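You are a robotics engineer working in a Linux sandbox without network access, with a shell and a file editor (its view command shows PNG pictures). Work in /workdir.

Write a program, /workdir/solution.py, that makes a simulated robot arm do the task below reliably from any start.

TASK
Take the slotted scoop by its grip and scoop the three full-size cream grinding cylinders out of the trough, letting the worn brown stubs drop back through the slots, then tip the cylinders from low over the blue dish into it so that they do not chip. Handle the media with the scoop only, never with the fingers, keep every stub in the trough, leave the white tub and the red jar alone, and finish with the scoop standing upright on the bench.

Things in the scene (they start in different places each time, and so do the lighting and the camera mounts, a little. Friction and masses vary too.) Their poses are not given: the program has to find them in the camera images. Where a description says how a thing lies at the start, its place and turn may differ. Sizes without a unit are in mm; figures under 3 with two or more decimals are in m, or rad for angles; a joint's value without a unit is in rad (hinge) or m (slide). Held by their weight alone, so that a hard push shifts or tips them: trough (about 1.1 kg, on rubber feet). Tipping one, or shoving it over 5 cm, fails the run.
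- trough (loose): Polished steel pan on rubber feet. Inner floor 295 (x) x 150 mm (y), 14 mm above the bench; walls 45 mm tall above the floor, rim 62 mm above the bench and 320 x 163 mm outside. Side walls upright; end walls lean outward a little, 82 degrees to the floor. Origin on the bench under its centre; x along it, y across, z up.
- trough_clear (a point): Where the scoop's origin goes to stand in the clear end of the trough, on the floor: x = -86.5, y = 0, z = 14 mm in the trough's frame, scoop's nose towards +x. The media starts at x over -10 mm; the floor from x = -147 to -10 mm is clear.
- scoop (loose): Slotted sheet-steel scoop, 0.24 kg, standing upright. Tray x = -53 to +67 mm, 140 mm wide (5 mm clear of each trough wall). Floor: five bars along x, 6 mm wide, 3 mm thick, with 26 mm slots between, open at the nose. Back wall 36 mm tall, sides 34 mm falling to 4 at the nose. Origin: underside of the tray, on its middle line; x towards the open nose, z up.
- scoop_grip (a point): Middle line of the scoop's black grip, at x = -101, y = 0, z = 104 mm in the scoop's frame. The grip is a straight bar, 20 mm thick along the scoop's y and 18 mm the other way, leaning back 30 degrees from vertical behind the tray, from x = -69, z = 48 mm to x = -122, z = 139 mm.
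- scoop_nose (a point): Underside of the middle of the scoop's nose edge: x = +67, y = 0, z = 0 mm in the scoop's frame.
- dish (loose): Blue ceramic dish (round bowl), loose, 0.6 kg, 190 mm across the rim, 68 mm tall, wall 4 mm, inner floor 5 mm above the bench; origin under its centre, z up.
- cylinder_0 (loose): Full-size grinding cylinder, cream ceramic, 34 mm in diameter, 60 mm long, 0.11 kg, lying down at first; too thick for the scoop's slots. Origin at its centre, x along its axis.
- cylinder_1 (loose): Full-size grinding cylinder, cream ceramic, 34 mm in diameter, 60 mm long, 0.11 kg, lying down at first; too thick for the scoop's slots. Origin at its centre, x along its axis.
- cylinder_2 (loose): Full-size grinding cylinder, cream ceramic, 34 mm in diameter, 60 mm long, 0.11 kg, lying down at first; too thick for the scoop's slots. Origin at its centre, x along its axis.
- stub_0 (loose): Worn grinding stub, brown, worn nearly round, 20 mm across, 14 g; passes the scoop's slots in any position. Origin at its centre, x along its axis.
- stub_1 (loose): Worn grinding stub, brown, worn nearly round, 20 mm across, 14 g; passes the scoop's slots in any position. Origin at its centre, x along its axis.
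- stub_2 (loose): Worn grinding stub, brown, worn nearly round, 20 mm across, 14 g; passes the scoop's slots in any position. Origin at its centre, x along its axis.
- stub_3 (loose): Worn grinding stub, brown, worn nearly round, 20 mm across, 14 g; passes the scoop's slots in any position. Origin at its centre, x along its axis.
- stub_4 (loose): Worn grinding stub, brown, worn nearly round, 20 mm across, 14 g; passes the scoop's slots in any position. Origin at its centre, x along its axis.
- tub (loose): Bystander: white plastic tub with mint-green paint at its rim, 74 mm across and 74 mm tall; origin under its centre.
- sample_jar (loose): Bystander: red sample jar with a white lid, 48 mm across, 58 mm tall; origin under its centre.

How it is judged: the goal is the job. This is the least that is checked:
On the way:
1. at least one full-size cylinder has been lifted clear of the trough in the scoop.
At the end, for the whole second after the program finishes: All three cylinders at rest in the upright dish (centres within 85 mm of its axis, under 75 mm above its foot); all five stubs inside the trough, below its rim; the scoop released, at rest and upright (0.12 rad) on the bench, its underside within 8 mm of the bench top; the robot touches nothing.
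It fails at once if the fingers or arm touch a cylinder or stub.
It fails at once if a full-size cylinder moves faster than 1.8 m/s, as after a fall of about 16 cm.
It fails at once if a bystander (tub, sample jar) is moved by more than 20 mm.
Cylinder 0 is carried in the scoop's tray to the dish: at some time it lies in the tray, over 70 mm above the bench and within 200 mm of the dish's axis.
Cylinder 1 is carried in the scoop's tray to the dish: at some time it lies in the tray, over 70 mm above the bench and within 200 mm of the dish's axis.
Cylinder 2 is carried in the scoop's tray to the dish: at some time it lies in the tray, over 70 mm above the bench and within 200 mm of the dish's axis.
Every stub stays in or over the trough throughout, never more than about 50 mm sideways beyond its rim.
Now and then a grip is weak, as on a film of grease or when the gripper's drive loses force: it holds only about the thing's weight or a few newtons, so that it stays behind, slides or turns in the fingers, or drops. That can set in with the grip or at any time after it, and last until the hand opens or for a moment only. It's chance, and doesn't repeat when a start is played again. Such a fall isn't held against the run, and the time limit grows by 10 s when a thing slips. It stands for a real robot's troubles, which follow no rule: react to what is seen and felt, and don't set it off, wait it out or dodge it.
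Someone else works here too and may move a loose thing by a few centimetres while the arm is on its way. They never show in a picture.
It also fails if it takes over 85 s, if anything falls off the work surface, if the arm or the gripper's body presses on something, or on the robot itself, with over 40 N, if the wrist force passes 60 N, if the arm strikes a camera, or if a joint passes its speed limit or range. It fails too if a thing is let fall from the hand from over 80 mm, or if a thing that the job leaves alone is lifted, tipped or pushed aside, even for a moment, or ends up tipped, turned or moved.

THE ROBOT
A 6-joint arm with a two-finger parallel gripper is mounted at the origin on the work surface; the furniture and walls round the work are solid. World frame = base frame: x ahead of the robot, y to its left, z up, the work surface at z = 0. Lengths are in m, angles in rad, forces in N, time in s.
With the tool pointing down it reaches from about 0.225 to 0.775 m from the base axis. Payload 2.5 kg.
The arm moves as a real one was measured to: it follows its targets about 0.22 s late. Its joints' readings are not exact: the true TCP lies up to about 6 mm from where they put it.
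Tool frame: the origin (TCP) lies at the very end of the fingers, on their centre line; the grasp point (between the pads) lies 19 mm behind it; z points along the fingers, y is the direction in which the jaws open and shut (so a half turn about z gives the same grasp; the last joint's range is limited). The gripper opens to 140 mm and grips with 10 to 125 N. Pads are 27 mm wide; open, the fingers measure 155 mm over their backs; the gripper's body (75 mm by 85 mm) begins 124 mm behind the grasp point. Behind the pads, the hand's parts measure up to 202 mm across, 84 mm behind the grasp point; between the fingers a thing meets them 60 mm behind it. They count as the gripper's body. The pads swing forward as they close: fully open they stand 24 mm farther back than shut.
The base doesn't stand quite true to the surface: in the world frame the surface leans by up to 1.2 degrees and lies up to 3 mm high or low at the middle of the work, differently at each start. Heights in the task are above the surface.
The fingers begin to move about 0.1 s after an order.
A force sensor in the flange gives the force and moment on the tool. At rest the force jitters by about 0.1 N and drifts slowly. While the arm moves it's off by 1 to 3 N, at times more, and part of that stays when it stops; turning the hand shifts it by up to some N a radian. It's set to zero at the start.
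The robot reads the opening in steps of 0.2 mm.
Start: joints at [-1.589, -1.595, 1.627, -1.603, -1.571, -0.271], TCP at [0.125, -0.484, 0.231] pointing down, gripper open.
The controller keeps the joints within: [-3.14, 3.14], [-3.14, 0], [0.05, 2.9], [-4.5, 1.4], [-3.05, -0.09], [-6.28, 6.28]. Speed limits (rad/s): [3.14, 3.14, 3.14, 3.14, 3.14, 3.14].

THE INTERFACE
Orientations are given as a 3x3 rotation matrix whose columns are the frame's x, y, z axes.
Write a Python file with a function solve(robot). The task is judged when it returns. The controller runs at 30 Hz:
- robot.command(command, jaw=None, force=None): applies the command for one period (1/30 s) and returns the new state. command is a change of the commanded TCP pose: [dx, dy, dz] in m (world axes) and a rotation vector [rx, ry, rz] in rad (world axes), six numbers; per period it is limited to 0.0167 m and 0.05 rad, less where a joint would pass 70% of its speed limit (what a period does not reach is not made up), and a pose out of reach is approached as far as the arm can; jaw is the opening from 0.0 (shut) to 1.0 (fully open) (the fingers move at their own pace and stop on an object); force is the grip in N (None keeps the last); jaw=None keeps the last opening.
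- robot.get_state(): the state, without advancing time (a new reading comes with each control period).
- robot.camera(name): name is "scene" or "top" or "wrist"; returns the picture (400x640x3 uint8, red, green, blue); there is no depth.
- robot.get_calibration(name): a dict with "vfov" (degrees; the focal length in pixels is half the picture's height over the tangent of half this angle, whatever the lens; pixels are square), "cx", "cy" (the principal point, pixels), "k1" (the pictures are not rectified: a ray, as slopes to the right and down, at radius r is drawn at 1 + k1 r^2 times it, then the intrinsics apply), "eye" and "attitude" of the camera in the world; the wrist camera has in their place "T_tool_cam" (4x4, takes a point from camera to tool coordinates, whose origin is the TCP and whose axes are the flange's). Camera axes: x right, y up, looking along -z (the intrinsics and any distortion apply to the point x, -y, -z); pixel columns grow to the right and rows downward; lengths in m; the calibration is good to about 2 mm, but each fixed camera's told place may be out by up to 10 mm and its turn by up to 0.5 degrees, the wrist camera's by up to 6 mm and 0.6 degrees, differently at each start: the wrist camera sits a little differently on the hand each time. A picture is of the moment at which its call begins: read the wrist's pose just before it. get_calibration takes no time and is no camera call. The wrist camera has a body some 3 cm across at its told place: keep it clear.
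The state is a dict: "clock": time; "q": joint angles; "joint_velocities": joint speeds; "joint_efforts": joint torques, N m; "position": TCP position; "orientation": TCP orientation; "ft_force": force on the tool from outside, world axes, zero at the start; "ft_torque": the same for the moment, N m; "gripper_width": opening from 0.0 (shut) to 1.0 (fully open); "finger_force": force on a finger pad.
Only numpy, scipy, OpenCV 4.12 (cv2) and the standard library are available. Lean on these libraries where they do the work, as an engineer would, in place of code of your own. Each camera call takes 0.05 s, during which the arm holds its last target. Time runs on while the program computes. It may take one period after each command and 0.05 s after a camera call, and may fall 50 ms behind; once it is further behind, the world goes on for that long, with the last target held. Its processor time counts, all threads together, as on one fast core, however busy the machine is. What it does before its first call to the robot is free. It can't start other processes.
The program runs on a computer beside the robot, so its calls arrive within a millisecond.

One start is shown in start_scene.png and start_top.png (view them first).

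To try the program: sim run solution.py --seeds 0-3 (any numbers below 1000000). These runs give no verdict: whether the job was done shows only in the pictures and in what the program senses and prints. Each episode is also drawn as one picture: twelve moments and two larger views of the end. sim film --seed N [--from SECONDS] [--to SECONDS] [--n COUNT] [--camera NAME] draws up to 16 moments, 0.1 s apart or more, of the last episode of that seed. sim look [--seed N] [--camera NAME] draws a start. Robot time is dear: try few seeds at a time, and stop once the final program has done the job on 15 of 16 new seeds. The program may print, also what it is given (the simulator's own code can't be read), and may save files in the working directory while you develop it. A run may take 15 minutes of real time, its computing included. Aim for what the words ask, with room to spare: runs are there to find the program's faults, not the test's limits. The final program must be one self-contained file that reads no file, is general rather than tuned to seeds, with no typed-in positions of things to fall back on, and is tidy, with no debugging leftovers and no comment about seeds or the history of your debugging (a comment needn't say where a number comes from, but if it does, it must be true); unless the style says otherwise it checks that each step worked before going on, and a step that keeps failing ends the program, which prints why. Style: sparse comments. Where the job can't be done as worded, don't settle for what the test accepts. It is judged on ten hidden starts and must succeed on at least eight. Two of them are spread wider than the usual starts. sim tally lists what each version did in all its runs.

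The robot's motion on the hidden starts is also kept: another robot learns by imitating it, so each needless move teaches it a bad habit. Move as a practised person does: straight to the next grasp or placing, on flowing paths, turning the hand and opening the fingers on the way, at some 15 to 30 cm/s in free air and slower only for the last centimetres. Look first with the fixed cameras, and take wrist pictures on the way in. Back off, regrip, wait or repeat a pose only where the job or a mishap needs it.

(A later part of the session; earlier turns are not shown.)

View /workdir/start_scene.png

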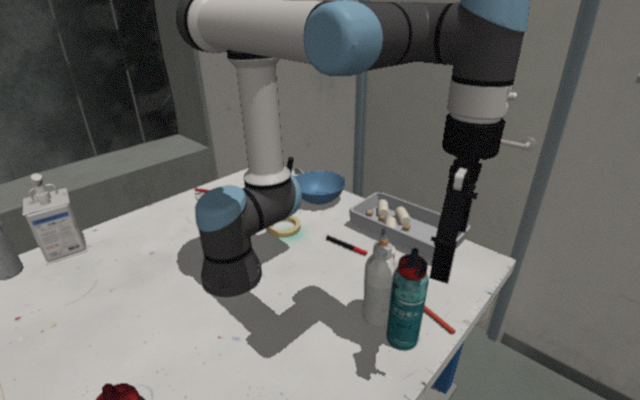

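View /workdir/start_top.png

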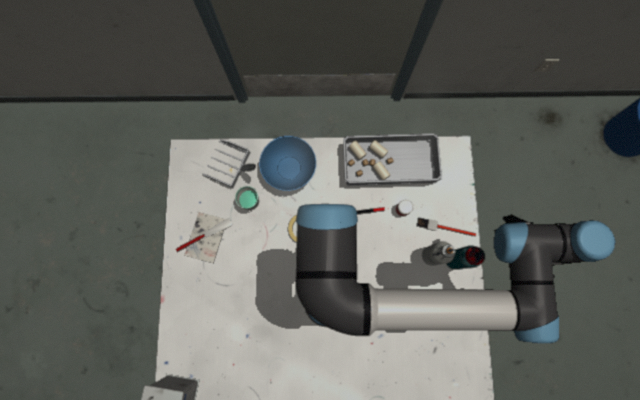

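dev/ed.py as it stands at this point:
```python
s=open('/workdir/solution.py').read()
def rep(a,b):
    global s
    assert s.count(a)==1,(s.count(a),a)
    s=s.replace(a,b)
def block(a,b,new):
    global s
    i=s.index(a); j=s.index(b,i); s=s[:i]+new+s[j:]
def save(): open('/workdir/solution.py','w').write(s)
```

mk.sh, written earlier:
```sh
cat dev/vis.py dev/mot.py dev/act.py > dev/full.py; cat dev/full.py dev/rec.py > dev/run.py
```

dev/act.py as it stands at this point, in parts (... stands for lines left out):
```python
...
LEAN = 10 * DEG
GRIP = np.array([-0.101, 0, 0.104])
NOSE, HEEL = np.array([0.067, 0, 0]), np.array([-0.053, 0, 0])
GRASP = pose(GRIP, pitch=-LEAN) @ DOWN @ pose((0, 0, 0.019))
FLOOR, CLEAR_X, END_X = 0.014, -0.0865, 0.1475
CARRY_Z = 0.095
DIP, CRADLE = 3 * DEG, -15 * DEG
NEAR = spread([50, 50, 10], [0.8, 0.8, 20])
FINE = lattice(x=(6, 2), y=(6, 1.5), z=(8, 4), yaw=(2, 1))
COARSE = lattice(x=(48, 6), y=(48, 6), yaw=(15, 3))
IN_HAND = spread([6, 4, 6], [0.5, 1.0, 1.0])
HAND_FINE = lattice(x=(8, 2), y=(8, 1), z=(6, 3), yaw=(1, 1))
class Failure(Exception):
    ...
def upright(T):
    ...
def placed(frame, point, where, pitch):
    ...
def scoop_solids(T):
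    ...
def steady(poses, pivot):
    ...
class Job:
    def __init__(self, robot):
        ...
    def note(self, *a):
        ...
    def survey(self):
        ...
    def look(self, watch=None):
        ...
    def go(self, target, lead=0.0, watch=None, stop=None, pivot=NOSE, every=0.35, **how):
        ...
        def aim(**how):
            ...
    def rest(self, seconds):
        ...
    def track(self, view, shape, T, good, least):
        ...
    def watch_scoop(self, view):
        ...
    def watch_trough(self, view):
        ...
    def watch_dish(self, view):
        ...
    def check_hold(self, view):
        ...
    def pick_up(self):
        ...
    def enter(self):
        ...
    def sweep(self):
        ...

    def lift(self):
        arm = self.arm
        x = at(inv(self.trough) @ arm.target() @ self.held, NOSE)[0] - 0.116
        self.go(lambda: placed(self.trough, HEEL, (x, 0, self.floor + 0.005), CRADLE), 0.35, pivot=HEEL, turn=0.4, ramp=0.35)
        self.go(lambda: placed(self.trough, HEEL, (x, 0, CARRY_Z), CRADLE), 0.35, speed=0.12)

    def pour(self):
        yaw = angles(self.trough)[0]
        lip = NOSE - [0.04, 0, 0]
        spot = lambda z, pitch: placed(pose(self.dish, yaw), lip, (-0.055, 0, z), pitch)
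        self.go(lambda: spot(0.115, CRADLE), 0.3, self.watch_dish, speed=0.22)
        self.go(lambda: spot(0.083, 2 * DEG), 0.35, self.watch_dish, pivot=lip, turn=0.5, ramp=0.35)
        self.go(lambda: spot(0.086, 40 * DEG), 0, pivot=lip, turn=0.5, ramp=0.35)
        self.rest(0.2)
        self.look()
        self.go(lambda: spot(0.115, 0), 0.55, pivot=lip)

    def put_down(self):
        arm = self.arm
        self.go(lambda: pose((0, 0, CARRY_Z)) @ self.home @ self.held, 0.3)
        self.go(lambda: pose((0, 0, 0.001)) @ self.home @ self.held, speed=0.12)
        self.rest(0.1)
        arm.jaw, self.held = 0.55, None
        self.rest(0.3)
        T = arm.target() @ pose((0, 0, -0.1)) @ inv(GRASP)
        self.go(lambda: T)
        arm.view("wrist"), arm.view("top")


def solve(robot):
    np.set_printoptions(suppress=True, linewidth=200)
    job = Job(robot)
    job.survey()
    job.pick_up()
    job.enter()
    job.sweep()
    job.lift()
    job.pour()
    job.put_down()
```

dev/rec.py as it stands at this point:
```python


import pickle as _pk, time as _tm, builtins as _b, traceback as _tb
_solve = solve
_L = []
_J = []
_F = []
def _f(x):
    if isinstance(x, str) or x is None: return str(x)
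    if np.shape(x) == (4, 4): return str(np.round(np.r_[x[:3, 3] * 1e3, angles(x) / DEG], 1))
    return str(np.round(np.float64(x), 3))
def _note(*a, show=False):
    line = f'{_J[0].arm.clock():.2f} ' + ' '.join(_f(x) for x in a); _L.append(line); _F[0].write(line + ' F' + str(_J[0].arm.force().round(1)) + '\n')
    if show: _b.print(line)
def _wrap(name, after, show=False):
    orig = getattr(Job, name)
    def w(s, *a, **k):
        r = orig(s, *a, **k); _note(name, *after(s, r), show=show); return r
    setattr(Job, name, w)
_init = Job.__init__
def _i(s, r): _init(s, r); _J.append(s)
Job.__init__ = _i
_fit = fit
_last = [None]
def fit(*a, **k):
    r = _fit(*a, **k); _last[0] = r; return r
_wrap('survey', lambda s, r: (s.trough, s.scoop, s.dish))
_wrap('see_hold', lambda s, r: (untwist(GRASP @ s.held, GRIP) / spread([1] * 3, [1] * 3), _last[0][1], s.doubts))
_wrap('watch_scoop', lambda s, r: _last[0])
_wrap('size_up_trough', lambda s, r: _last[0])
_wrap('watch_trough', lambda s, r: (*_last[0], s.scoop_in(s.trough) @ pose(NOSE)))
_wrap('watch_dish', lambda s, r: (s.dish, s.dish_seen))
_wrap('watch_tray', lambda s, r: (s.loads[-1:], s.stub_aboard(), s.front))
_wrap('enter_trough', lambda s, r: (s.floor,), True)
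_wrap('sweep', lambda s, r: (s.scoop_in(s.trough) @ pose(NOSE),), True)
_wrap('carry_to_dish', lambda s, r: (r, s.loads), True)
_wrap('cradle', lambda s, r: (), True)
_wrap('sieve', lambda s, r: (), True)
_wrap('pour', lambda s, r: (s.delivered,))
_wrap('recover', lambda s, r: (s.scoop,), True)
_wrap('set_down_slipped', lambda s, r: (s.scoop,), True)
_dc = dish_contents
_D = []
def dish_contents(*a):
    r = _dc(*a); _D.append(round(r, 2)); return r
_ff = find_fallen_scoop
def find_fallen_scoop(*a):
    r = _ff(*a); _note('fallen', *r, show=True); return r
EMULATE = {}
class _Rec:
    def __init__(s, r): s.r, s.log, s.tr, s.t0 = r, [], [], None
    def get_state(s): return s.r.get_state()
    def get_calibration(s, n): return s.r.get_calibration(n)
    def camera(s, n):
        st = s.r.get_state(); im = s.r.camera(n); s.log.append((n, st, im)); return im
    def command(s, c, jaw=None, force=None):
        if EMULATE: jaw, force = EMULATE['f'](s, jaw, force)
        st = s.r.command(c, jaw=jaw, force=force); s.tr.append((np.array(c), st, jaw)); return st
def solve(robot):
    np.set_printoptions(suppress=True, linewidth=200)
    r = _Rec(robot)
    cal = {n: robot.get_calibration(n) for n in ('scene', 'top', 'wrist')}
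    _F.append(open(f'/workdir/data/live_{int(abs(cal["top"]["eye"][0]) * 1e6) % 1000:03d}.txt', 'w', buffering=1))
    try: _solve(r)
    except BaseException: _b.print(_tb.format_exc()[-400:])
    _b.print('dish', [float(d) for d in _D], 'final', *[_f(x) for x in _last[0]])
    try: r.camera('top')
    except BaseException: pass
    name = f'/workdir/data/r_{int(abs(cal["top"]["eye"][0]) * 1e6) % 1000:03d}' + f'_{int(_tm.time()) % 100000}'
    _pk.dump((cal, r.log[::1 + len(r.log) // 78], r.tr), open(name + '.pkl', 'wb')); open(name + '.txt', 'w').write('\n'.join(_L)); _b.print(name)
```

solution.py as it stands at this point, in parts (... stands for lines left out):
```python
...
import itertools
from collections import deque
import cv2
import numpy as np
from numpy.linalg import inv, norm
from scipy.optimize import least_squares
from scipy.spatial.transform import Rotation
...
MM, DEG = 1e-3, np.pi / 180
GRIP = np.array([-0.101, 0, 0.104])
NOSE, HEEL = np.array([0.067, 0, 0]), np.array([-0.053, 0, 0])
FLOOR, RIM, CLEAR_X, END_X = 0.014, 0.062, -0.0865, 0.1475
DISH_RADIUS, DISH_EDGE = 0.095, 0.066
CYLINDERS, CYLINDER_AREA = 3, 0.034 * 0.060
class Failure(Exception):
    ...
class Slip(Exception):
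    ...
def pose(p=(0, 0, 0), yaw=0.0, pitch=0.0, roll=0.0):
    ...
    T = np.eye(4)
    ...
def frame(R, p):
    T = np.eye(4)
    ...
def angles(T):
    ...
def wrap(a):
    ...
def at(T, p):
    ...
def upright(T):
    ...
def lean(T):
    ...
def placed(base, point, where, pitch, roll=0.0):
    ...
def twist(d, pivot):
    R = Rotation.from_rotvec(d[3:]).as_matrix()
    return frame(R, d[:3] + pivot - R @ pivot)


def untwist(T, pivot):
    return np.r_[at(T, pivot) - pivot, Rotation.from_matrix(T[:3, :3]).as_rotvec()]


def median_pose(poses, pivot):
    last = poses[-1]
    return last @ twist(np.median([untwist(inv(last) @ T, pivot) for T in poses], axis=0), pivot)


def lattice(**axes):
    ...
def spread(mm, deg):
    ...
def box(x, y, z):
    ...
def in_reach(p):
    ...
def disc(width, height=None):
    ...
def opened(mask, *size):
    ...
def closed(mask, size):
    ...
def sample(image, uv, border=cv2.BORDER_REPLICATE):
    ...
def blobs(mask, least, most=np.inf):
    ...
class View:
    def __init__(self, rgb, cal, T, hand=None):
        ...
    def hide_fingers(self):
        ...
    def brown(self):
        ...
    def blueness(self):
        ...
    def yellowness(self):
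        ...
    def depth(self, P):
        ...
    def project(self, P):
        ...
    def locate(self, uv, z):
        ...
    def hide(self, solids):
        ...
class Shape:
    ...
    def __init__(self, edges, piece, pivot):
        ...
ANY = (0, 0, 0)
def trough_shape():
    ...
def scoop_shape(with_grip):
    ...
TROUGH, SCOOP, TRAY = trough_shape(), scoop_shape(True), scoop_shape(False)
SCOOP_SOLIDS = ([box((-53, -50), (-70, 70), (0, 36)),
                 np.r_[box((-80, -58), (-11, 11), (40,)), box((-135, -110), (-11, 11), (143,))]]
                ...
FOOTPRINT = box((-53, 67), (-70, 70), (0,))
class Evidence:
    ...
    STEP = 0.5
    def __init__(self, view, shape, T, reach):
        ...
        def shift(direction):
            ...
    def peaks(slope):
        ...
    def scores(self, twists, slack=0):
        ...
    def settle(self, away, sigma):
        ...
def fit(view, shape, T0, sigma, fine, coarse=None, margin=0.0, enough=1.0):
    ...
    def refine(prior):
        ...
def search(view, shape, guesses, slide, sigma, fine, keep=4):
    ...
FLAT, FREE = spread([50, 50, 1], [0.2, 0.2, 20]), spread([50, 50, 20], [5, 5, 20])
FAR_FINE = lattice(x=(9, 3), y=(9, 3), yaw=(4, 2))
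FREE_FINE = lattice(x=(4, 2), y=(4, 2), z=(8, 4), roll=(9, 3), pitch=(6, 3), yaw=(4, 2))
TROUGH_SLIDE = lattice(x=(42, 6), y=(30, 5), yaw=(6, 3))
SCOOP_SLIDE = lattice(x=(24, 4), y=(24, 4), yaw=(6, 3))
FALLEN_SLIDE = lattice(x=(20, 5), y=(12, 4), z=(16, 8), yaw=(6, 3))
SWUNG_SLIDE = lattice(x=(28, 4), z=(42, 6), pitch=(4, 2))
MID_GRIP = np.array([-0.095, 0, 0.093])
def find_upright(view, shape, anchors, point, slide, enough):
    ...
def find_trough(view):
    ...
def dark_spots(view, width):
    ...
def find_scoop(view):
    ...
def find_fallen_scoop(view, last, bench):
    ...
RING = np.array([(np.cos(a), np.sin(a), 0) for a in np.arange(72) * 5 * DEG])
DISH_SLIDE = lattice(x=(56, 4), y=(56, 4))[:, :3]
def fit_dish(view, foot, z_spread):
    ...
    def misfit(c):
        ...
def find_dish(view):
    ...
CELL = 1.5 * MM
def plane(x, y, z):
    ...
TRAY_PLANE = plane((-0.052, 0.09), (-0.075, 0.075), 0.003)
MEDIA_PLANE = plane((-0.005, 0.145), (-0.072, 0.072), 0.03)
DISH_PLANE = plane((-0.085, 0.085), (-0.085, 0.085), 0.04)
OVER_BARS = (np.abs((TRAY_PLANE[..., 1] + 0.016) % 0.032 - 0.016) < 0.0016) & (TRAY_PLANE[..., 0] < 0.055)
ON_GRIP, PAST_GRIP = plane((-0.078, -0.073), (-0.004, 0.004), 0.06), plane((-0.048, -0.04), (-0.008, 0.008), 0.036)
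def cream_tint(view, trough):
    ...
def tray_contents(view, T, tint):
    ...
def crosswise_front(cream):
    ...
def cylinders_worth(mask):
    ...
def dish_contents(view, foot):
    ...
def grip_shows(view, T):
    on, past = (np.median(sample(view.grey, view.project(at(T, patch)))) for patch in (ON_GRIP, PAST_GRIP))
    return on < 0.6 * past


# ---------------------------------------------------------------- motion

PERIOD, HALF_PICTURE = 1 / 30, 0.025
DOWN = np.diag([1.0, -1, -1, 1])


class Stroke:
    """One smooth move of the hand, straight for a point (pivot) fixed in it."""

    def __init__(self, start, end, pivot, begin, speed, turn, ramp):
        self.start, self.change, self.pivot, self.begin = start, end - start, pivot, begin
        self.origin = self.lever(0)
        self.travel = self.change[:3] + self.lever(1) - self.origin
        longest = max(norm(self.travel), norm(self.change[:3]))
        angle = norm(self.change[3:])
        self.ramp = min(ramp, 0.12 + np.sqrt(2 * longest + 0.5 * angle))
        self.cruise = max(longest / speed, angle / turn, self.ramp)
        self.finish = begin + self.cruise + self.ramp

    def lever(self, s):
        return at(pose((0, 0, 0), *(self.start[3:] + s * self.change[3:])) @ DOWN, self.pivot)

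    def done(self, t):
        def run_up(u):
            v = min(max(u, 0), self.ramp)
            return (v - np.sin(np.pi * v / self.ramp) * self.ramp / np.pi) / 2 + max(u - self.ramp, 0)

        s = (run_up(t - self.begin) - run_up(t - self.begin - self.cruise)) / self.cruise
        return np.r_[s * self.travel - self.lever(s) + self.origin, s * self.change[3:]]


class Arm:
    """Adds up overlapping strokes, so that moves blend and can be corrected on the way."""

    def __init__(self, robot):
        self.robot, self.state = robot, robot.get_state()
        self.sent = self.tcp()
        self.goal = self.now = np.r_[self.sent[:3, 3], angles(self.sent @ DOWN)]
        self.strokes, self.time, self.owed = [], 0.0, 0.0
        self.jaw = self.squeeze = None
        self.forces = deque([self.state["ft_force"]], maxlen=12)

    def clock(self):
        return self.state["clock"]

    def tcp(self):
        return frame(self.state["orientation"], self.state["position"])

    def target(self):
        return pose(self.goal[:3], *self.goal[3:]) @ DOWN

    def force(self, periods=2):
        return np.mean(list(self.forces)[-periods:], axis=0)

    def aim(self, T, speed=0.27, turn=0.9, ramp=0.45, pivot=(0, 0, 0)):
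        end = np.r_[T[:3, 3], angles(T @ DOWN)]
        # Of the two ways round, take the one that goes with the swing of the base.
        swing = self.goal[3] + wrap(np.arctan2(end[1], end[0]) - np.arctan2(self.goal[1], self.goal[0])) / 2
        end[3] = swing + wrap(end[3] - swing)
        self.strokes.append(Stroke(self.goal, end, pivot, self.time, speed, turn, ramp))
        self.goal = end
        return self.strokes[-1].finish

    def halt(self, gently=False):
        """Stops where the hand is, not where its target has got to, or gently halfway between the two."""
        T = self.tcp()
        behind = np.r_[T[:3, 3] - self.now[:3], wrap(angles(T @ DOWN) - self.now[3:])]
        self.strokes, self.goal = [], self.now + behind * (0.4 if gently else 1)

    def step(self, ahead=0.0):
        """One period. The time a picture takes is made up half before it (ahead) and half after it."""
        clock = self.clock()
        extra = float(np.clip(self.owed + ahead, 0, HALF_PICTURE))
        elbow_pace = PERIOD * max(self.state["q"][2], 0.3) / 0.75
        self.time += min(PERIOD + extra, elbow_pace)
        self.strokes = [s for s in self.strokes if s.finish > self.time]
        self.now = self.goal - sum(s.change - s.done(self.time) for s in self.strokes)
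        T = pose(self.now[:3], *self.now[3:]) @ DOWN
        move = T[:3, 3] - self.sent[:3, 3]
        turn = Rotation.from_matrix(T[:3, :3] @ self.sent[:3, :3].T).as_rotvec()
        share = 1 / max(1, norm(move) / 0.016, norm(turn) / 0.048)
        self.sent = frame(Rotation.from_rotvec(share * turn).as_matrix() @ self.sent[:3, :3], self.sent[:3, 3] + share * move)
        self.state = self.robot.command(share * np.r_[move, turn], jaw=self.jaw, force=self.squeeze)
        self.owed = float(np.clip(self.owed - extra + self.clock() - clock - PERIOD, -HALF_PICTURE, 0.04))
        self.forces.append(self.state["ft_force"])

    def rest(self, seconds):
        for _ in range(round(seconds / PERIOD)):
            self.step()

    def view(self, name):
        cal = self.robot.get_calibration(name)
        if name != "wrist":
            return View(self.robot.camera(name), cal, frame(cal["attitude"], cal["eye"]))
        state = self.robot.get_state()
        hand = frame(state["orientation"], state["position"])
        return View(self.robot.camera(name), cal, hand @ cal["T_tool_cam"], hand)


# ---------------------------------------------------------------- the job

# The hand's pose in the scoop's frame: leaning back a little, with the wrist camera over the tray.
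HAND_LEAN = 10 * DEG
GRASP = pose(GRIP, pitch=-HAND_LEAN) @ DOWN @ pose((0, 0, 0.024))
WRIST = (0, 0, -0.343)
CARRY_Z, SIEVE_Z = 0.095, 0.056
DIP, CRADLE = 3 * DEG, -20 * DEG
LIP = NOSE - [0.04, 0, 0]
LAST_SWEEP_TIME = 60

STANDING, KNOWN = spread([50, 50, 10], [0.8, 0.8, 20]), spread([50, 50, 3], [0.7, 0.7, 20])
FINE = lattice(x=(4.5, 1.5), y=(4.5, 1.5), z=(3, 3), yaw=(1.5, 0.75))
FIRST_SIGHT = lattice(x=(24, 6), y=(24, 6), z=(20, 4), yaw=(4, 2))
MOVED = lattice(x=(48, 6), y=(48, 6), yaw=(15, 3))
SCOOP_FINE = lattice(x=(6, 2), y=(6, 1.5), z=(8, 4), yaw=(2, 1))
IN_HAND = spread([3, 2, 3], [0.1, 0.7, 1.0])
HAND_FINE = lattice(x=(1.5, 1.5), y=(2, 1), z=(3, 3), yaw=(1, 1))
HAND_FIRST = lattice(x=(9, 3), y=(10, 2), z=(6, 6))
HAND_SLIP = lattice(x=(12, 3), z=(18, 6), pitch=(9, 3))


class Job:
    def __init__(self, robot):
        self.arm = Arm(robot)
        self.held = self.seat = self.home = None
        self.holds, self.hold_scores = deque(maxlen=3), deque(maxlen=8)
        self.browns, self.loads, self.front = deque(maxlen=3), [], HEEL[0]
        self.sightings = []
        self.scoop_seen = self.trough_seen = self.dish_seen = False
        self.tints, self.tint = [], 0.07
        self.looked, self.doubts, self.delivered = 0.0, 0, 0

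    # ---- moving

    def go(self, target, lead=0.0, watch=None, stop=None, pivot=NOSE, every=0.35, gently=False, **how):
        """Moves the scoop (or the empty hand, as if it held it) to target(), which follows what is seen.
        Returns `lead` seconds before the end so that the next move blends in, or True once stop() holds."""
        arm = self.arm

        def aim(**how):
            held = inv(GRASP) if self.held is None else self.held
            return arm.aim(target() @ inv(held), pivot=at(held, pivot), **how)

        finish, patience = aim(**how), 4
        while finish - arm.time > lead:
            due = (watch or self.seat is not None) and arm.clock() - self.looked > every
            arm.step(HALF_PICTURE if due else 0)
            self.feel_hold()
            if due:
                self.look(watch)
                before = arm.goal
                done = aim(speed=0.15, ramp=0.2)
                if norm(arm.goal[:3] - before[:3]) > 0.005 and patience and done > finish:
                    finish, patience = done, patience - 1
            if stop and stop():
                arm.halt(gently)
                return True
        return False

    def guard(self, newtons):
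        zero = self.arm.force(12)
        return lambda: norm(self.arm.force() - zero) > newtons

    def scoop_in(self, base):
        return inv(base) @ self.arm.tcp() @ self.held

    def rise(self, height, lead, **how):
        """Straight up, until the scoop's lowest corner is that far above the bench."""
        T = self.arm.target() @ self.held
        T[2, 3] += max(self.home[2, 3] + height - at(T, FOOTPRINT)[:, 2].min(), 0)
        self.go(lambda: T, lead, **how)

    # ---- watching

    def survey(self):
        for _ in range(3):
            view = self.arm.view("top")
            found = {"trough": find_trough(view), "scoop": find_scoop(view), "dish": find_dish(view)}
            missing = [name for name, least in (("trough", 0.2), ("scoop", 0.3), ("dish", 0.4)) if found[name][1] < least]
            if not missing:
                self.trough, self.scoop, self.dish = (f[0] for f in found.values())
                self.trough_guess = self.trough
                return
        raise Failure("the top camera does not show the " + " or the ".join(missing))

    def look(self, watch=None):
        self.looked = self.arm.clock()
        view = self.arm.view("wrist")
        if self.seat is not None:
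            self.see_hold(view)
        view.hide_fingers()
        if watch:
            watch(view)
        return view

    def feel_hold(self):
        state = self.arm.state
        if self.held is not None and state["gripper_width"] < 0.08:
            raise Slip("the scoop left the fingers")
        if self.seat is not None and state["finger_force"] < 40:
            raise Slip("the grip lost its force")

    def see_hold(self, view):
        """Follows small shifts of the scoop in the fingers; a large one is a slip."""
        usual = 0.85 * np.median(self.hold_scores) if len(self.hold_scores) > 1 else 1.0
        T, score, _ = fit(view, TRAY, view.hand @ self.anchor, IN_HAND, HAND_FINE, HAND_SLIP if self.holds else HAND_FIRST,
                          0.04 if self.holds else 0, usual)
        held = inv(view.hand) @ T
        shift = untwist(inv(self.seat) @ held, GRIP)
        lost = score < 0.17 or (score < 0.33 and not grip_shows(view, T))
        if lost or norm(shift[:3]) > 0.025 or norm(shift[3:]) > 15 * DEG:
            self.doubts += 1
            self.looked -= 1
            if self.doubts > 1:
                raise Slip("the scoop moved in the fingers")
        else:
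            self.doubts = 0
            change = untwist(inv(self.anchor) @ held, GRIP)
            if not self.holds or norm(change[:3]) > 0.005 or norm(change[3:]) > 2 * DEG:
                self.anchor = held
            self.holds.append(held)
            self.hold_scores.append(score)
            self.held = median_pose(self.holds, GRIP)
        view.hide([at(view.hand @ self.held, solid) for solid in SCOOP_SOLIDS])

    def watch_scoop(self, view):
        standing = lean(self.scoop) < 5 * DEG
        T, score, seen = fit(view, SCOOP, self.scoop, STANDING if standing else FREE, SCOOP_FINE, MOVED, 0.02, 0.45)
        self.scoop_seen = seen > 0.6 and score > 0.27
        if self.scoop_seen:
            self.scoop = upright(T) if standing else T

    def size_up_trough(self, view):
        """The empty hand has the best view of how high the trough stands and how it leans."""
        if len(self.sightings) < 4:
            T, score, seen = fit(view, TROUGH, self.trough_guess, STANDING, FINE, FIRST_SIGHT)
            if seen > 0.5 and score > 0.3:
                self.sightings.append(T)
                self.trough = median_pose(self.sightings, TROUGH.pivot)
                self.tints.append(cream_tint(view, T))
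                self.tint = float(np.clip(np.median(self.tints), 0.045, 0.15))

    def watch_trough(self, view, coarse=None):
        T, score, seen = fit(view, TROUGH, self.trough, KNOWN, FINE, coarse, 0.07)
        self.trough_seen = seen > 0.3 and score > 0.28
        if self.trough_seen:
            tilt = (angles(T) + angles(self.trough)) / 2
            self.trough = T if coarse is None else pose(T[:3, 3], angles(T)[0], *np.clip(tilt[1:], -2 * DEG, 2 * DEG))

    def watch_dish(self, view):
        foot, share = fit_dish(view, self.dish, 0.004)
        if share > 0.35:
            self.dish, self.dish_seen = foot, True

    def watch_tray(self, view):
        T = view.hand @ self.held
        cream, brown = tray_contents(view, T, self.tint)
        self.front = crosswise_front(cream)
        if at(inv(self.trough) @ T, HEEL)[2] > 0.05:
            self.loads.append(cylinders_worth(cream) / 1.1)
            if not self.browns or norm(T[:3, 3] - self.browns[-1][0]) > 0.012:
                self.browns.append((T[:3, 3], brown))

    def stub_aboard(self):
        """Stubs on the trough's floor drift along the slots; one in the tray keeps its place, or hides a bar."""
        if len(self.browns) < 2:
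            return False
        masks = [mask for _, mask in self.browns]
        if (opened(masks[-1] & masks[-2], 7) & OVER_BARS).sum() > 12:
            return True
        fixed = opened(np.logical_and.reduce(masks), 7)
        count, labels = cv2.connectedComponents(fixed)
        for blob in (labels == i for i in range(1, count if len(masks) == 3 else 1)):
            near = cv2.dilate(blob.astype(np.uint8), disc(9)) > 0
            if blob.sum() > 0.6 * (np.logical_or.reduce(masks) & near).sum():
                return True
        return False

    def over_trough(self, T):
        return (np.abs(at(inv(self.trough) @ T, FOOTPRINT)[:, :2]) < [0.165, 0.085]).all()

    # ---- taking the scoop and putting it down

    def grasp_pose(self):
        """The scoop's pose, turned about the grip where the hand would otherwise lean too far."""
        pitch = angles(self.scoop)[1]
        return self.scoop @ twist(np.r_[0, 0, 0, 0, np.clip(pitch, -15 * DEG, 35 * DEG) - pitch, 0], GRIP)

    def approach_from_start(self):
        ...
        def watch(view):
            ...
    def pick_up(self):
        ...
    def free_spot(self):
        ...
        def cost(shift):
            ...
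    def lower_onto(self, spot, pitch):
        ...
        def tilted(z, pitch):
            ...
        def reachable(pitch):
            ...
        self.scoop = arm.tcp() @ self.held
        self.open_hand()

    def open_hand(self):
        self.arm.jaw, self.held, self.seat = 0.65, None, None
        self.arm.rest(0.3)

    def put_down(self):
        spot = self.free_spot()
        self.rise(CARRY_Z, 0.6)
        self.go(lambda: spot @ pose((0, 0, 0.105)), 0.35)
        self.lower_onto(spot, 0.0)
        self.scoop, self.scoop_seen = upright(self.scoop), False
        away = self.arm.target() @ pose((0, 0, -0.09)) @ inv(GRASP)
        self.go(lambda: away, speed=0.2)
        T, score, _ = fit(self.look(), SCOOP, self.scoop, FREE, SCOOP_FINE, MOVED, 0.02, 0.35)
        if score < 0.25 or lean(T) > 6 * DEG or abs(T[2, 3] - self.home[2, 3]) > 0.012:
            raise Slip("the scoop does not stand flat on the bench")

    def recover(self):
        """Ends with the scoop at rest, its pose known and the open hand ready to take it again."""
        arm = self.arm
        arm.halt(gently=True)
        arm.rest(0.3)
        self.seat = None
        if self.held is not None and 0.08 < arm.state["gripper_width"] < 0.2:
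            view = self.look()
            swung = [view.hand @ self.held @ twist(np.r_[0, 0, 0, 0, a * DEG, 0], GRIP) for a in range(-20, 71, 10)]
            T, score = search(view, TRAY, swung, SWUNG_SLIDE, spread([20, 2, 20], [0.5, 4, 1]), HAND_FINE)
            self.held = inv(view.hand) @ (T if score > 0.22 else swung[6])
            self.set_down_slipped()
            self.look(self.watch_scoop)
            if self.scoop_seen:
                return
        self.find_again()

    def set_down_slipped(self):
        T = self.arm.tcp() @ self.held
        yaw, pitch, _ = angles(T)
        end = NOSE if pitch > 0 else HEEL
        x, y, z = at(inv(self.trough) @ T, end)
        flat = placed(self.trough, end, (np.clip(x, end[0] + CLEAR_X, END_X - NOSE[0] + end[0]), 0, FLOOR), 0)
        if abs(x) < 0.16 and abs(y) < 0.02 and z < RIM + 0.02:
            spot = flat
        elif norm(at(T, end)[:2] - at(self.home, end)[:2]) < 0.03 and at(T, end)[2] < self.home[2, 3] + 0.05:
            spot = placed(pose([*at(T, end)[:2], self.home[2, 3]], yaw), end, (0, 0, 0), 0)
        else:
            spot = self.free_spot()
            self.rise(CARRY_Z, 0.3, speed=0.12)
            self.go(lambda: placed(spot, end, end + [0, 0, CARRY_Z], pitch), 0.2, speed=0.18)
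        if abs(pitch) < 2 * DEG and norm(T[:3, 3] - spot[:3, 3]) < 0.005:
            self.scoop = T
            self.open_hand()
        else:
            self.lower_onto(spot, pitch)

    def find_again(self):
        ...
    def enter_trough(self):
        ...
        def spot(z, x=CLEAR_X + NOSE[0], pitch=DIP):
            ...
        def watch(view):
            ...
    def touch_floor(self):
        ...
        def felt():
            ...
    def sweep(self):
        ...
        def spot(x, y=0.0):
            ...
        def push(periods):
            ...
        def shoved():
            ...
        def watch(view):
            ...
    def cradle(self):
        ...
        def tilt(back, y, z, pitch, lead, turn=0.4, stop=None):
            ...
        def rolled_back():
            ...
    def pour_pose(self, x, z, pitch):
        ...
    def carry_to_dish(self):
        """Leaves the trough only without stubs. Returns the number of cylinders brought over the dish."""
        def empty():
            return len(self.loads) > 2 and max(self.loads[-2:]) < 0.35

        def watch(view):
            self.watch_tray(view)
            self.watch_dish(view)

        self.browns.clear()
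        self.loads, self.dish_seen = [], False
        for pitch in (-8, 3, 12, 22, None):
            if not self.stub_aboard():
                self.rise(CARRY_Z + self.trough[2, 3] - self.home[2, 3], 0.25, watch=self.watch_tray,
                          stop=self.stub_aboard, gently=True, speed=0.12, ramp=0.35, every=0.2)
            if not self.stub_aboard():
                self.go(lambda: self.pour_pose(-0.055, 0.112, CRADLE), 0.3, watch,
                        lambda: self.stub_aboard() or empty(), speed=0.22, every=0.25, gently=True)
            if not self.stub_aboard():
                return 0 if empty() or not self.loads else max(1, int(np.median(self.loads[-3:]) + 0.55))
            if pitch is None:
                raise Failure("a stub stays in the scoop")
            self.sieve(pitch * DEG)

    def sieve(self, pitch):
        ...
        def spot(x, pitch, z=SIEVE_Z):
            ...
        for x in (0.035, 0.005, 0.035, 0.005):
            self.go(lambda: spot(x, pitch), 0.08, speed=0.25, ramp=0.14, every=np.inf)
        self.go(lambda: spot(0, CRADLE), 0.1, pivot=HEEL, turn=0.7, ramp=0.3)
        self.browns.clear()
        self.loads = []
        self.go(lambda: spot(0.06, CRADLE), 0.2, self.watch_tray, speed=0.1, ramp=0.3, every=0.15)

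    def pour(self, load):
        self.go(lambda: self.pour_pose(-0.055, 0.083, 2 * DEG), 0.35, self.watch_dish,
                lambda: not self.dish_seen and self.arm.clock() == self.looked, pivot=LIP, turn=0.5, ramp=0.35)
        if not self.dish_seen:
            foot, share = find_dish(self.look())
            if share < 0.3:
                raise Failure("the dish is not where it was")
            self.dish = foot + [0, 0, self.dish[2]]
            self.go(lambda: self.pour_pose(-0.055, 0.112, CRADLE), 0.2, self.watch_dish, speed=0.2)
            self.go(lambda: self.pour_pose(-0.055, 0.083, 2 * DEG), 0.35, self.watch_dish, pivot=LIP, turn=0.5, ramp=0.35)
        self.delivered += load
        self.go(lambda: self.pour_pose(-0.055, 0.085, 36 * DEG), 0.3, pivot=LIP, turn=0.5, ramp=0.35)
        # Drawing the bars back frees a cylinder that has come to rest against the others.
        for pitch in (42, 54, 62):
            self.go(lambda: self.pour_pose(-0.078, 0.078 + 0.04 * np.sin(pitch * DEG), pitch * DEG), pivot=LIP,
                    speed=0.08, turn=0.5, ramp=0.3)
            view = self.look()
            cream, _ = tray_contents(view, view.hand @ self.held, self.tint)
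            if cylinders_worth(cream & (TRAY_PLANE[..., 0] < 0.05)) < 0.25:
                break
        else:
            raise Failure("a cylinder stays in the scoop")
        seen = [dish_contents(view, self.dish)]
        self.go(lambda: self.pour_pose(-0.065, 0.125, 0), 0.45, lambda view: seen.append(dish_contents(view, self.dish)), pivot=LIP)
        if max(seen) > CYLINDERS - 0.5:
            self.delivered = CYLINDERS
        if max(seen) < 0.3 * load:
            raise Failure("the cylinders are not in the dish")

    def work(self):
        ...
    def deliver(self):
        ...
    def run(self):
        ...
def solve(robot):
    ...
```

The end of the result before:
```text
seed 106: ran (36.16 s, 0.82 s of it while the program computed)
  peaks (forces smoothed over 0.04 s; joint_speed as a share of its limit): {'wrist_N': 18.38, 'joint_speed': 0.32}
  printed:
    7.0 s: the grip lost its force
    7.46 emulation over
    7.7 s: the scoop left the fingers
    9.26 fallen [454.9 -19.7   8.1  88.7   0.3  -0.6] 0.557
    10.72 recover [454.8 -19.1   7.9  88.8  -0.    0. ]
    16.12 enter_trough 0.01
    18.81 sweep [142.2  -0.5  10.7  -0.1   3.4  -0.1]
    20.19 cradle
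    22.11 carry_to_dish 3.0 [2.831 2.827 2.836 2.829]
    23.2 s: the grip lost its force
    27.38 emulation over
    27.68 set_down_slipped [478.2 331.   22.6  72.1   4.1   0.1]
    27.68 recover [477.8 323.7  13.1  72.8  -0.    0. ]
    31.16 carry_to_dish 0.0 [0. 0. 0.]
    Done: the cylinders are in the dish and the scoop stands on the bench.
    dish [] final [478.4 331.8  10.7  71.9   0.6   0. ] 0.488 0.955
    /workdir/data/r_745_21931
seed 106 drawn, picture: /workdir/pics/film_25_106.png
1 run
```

```bash
cd /workdir && python3 dev/plot.py 745 22 35 12; sim film --seed 106 --from 22.8 --to 28.2 --n 16 --camera wrist; sim tally | tail -2
```

View /workdir/m.png

View /workdir/pics/film_25_106.png

```text
picture: /workdir/pics/part_10_106.png
version 15, dev/runB.py: 1 runs, on seeds 106; peak wrist force 18 N, highest fall 30 mm, largest shift of a thing to be left alone 0 mm
The program as it stands hasn't run.
```

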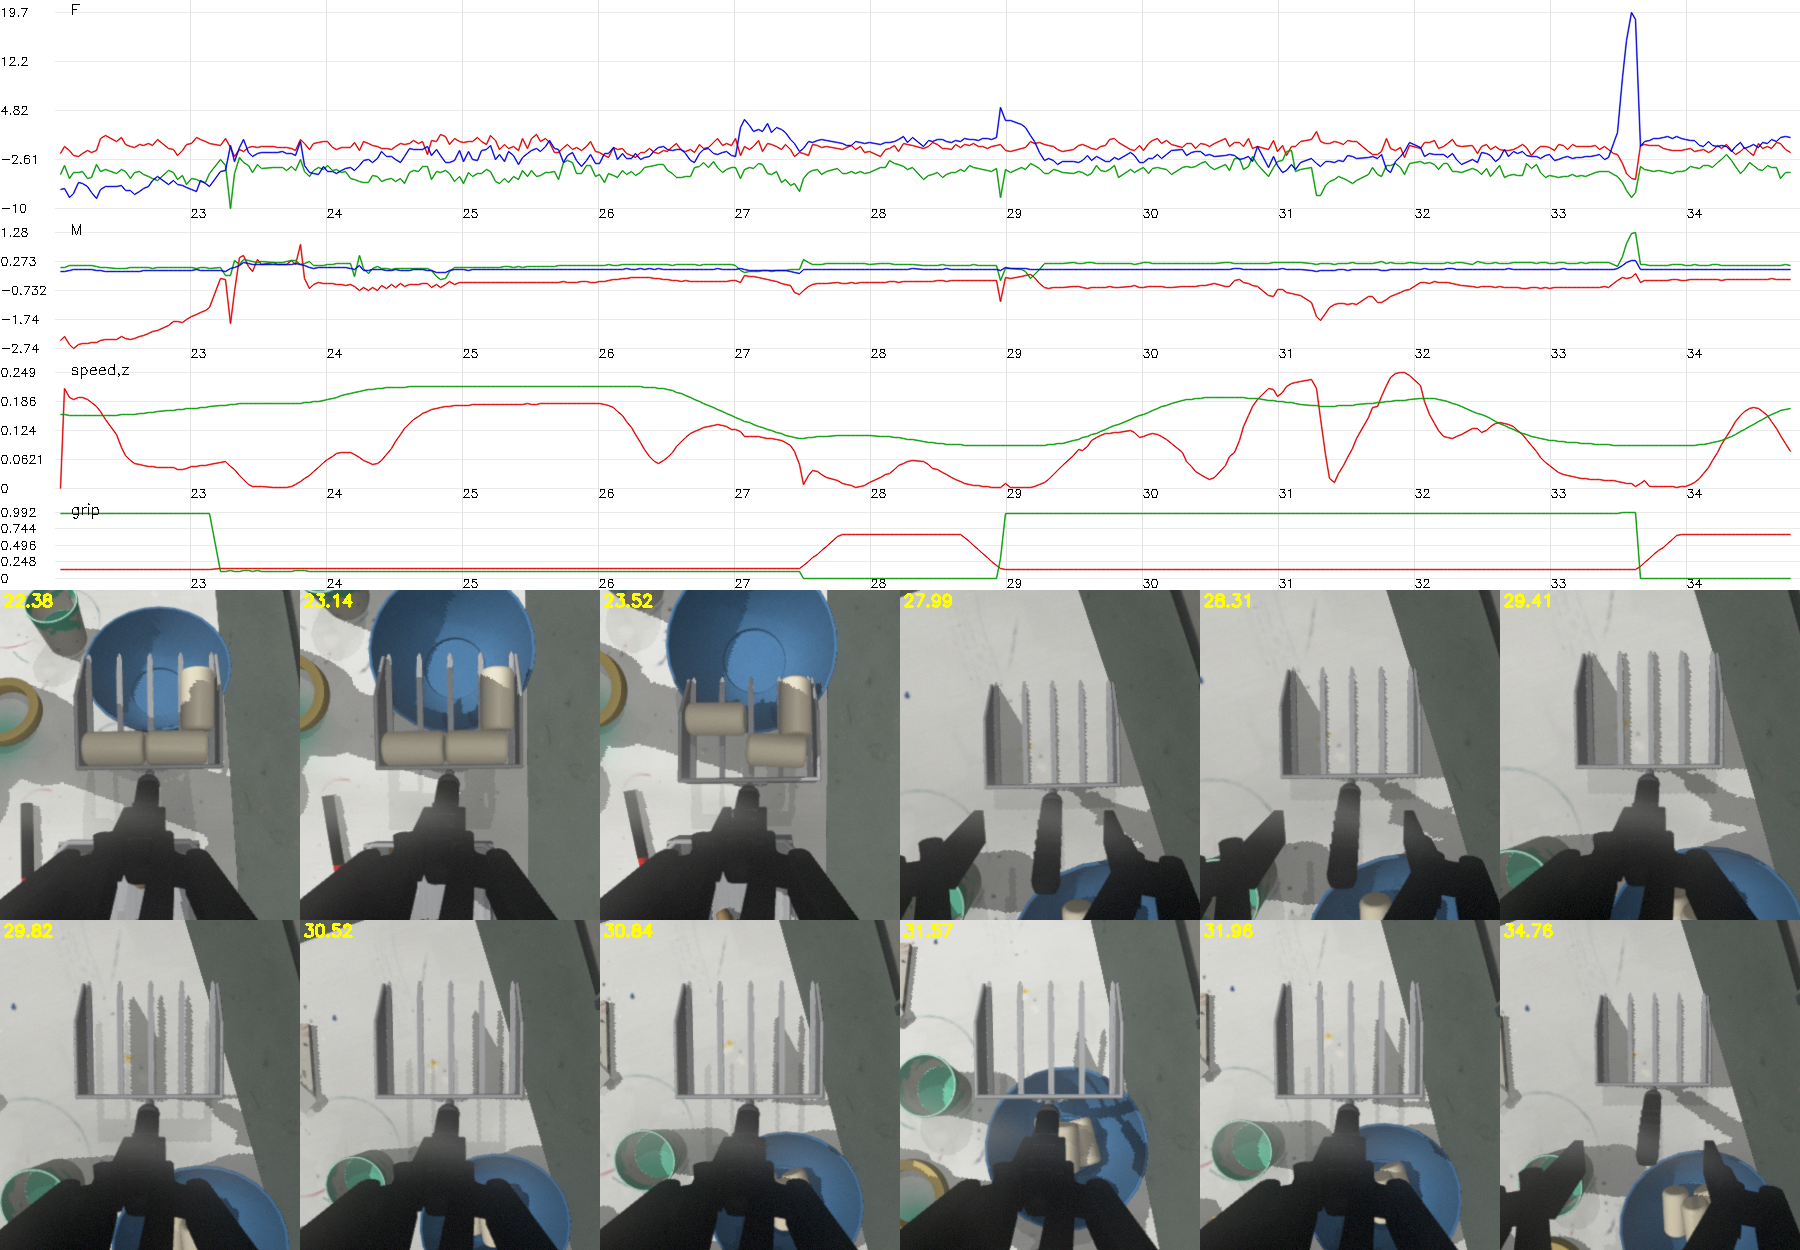

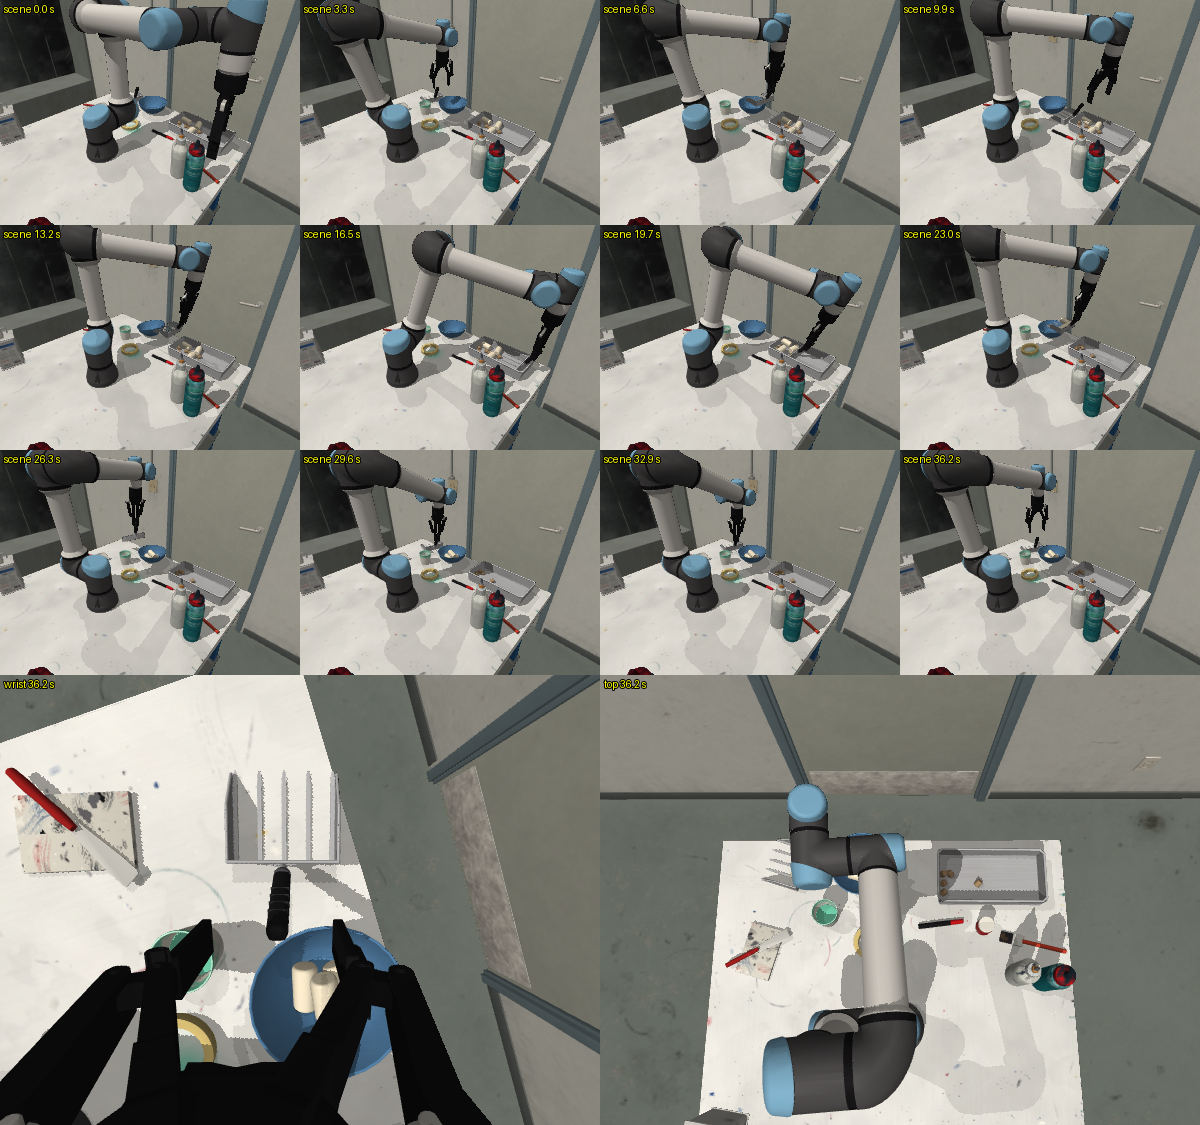

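```bash
cd /workdir && cat > /tmp/e6.py <<'EOF'
import sys; sys.path.insert(0,'dev')
from ed import *
import ed
block("    def put_down(self):", "    def set_down_slipped(self):", '''    def put_down(self):
        spot = self.free_spot()
        self.rise(CARRY_Z, 0.6)
        self.go(lambda: spot @ pose((0, 0, 0.105)), 0.35)
        self.lower_onto(spot, 0.0)
        self.scoop = upright(self.scoop)

    def withdraw(self):
        away = self.scoop @ GRASP @ pose((0, 0, -0.09)) @ inv(GRASP)
        self.go(lambda: away, speed=0.2)
        T, score, _ = fit(self.look(), SCOOP, self.scoop, FREE, SCOOP_FINE, MOVED, 0.02, 0.35)
        if score < 0.25 or not self.on_bench(T):
            raise Slip("the scoop does not stand flat on the bench")

    # ---- mishaps

    def recover(self):
        """Ends with the scoop at rest, its pose known and the open hand ready to take it again."""
        arm = self.arm
        arm.halt(gently=True)
        arm.rest(0.3)
        self.seat = None
        if self.held is not None and 0.08 < arm.state["gripper_width"] < 0.2:
            self.see_swing()
            if self.laden and norm((at(arm.tcp() @ self.held, NOSE) - self.dish)[:2]) < 0.08:
                self.tip_out()
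                self.see_swing()
            self.set_down_slipped()
            self.look(self.watch_scoop)
            if self.scoop_seen:
                return
        self.find_again()

    def see_swing(self):
        view = self.look()
        swung = [view.hand @ self.held @ about_grip(a * DEG) for a in range(-20, 71, 10)]
        T, score = search(view, TRAY, swung, SWUNG_SLIDE, SWUNG, HAND_FINE)
        self.held = inv(view.hand) @ (T if score > 0.22 else swung[6])

''')
rep("return self.scoop @ twist(np.r_[0, 0, 0, 0, np.clip(pitch, -15 * DEG, 35 * DEG) - pitch, 0], GRIP)",
    "return self.scoop @ about_grip(np.clip(pitch, -15 * DEG, 35 * DEG) - pitch)")
rep("def median_pose(", '''def about_grip(pitch):
    return twist(np.array([0, 0, 0, 0, pitch, 0]), GRIP)


def median_pose(''')
rep("IN_HAND = spread([3, 2, 3], [0.1, 0.7, 1.0])", "IN_HAND, SWUNG = spread([3, 2, 3], [0.1, 0.7, 1.0]), spread([20, 2, 20], [0.5, 4, 1])")
rep('''    # ---- taking the scoop and putting it down
''','''    def on_bench(self, T):
        return lean(T) < 6 * DEG and abs(T[2, 3] - self.home[2, 3]) < 0.012 and not self.over_trough(T)

    # ---- taking the scoop and putting it down
''')
rep('''    def over_trough(self, T):''','''    def load(self):
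        """Cylinders in the tray at the last count."""
        if max(self.loads[-2:], default=0) < 0.35:
            return 0
        return max(1, int(np.median(self.loads[-3:]) + 0.55))

    def over_trough(self, T):''')
rep('''without stubs. Returns the number of cylinders brought over the dish."""''','''without stubs, and goes no further with an empty tray."""''')
rep("return len(self.loads) > 2 and max(self.loads[-2:]) < 0.35","return len(self.loads) > 2 and not self.load()")
rep("                return 0 if empty() or not self.loads else max(1, int(np.median(self.loads[-3:]) + 0.55))\n","                return\n")
i=ed.s.index("    def pour(self, load):")
ed.s=ed.s[:i]+'''    def pour(self):
        def level_off(stop=None):
            self.go(lambda: self.pour_pose(-0.055, 0.083, 2 * DEG), 0.35, self.watch_dish, stop, LIP, turn=0.5, ramp=0.35)

        level_off(lambda: not self.dish_seen and self.arm.clock() == self.looked)
        if not self.dish_seen:
            foot, share = find_dish(self.look())
            if share < 0.3:
                raise Failure("the dish is not where it was")
            self.dish = foot + [0, 0, self.dish[2]]
            self.go(lambda: self.pour_pose(-0.055, 0.112, CRADLE), 0.2, self.watch_dish, speed=0.2)
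            level_off()
        load = self.load()
        seen = [dish_contents(self.tip_out(), self.dish)]
        self.go(lambda: self.pour_pose(-0.065, 0.125, 0), 0.45,
                lambda view: seen.append(dish_contents(view, self.dish)), pivot=LIP)
        if max(seen) > CYLINDERS - 0.5:
            self.delivered = CYLINDERS
        if max(seen) < 0.3 * load:
            raise Failure("the cylinders are not in the dish")

    def tip_out(self):
        """Returns the picture that shows the tray empty."""
        self.delivered += self.load()
        self.loads = []
        self.go(lambda: self.pour_pose(-0.055, 0.085, 36 * DEG), 0.3, pivot=LIP, turn=0.5, ramp=0.35)
        # Drawing the bars back frees a cylinder that has come to rest against the others.
        for pitch in np.array([42, 54, 62]) * DEG:
            self.go(lambda: self.pour_pose(-0.078, 0.078 + 0.04 * np.sin(pitch), pitch), pivot=LIP,
                    speed=0.08, turn=0.5, ramp=0.3)
            view = self.look()
            cream, _ = tray_contents(view, view.hand @ self.held, self.tint)
            if cylinders_worth(cream & (TRAY_PLANE[..., 0] < 0.05)) < 0.25:
                self.laden = False
                return view
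        raise Failure("a cylinder stays in the scoop")

    def deliver(self):
        """Returns whether there was anything to pour."""
        self.carry_to_dish()
        self.laden = self.load() > 0
        if not self.laden:
            return False
        self.pour()
        return True

    # ---- the whole

    def work(self):
        """From wherever the scoop has just been picked up, until the dish is full."""
        T = inv(self.trough) @ self.scoop
        entered = self.over_trough(self.scoop) and lean(T) < 6 * DEG and T[2, 3] < FLOOR + 0.008
        if entered:
            self.zero, self.floor = self.arm.force(12), at(T, NOSE)[2]
        elif self.laden:
            self.rise(CARRY_Z + 0.01, 0.2, speed=0.12)
            level = upright(self.arm.target() @ self.held)
            level[2, 3] = self.home[2, 3] + CARRY_Z + 0.01
            self.go(lambda: level, 0.2, speed=0.15)
            self.deliver()
        in_vain = 0
        while self.delivered < CYLINDERS:
            if in_vain == 2 or self.arm.clock() > LAST_SWEEP_TIME:
                raise Failure(f"only {self.delivered} of the {CYLINDERS} cylinders were brought to the dish")
            if not entered:
                self.enter_trough()
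            entered, self.laden = False, True
            self.sweep()
            self.cradle()
            in_vain += not self.deliver()

    def attempt(self):
        if self.trouble is None and (self.laden or self.delivered < CYLINDERS):
            self.pick_up()
            try:
                self.work()
            except Failure as why:
                self.trouble = why
            self.put_down()
        elif not self.on_bench(self.scoop):
            self.pick_up()
            self.put_down()
        self.withdraw()

    def run(self):
        self.survey()
        self.approach_from_start()
        for slips in range(6):
            try:
                if slips:
                    self.recover()
                self.attempt()
                break
            except Slip as what:
                print(f"{self.arm.clock():.1f} s: {what}")
        else:
            raise Failure("the scoop cannot be held")
        if self.trouble:
            raise self.trouble


def solve(robot):
    try:
        Job(robot).run()
        print("Done: the cylinders are in the dish and the scoop stands on the bench.")
    except Failure as why:
        print(f"Stopped: {why}.")
'''
block("        self.held = self.seat = self.home = None", "    # ---- moving", '''        self.trough = self.trough_guess = self.scoop = self.dish = None
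        self.scoop_seen = self.trough_seen = self.dish_seen = False
        self.sightings, self.tints, self.tint = [], [], 0.07
        # Where the scoop first stood; its pose in the hand now, when gripped, and as the prior for the next fit.
        self.home = self.held = self.seat = self.anchor = None
        self.holds, self.hold_scores, self.doubts = deque(maxlen=3), deque(maxlen=8), 0
        self.browns, self.loads, self.front = deque(maxlen=3), [], HEEL[0]
        self.zero, self.floor, self.looked = np.zeros(3), FLOOR, 0.0
        self.laden, self.delivered, self.trouble = False, 0, None

''')
save()
EOF
python3 /tmp/e6.py; python3 -m pyflakes solution.py 2>&1 | head; awk 'length>120{print FILENAME": "FNR": "length}' solution.py; grep -n spilled solution.py; sed -i "s/(r, s.loads), True/(s.load(), s.loads), True/" dev/rec.py; sh mk.sh; (cat dev/run.py; echo "PLAN=[('touch_floor',-0.1,0,'none')][:0]+[('enter_trough',2.6,0.6,'drop'),('pour',0.5,99,'weak')]"; cat dev/emuB.py) > dev/runB.py && sim run dev/runB.py --seeds 105
```

```text
solution.py: 467: 122
solution.py: 584: 126
solution.py: 683: 122
solution.py: 710: 123
solution.py: 1016: 131
solution.py: 1095: 122
seed 105: ran (29.12 s, 0.54 s of it while the program computed)
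  peaks (forces smoothed over 0.04 s; joint_speed as a share of its limit): {'wrist_N': 17.14, 'joint_speed': 0.26}; upsets: ['scoop was moved 29 mm at 3.3 s']
  printed:
    7.2 s: the grip lost its force
    7.62 emulation over
    7.8 s: the scoop left the fingers
    9.46 fallen [ 439.  -383.2   24.1   88.7    3.3    0.3] 0.442
    10.38 recover [ 439.  -385.1   24.9   88.1   -0.     0. ]
    14.86 sweep [142.3  -0.6  14.5  -0.2   3.2  -0. ]
    16.24 cradle
    19.56 carry_to_dish 3.0 [2.837 2.865 2.928 2.892 2.913 2.9   2.938 2.874]
    20.3 s: the grip lost its force
    26.51 emulation over
    26.81 set_down_slipped [489.8 100.3   5.5  92.5   0.1   0. ]
    26.81 recover [489.3  97.8   7.   92.7  -0.    0. ]
    Done: the cylinders are in the dish and the scoop stands on the bench.
    dish [] final [488.6  98.6   6.4  92.1  -1.    0.9] 0.405 0.955
    /workdir/data/r_674_22163
seed 105 drawn, picture: /workdir/pics/film_26_105.png
1 run
```

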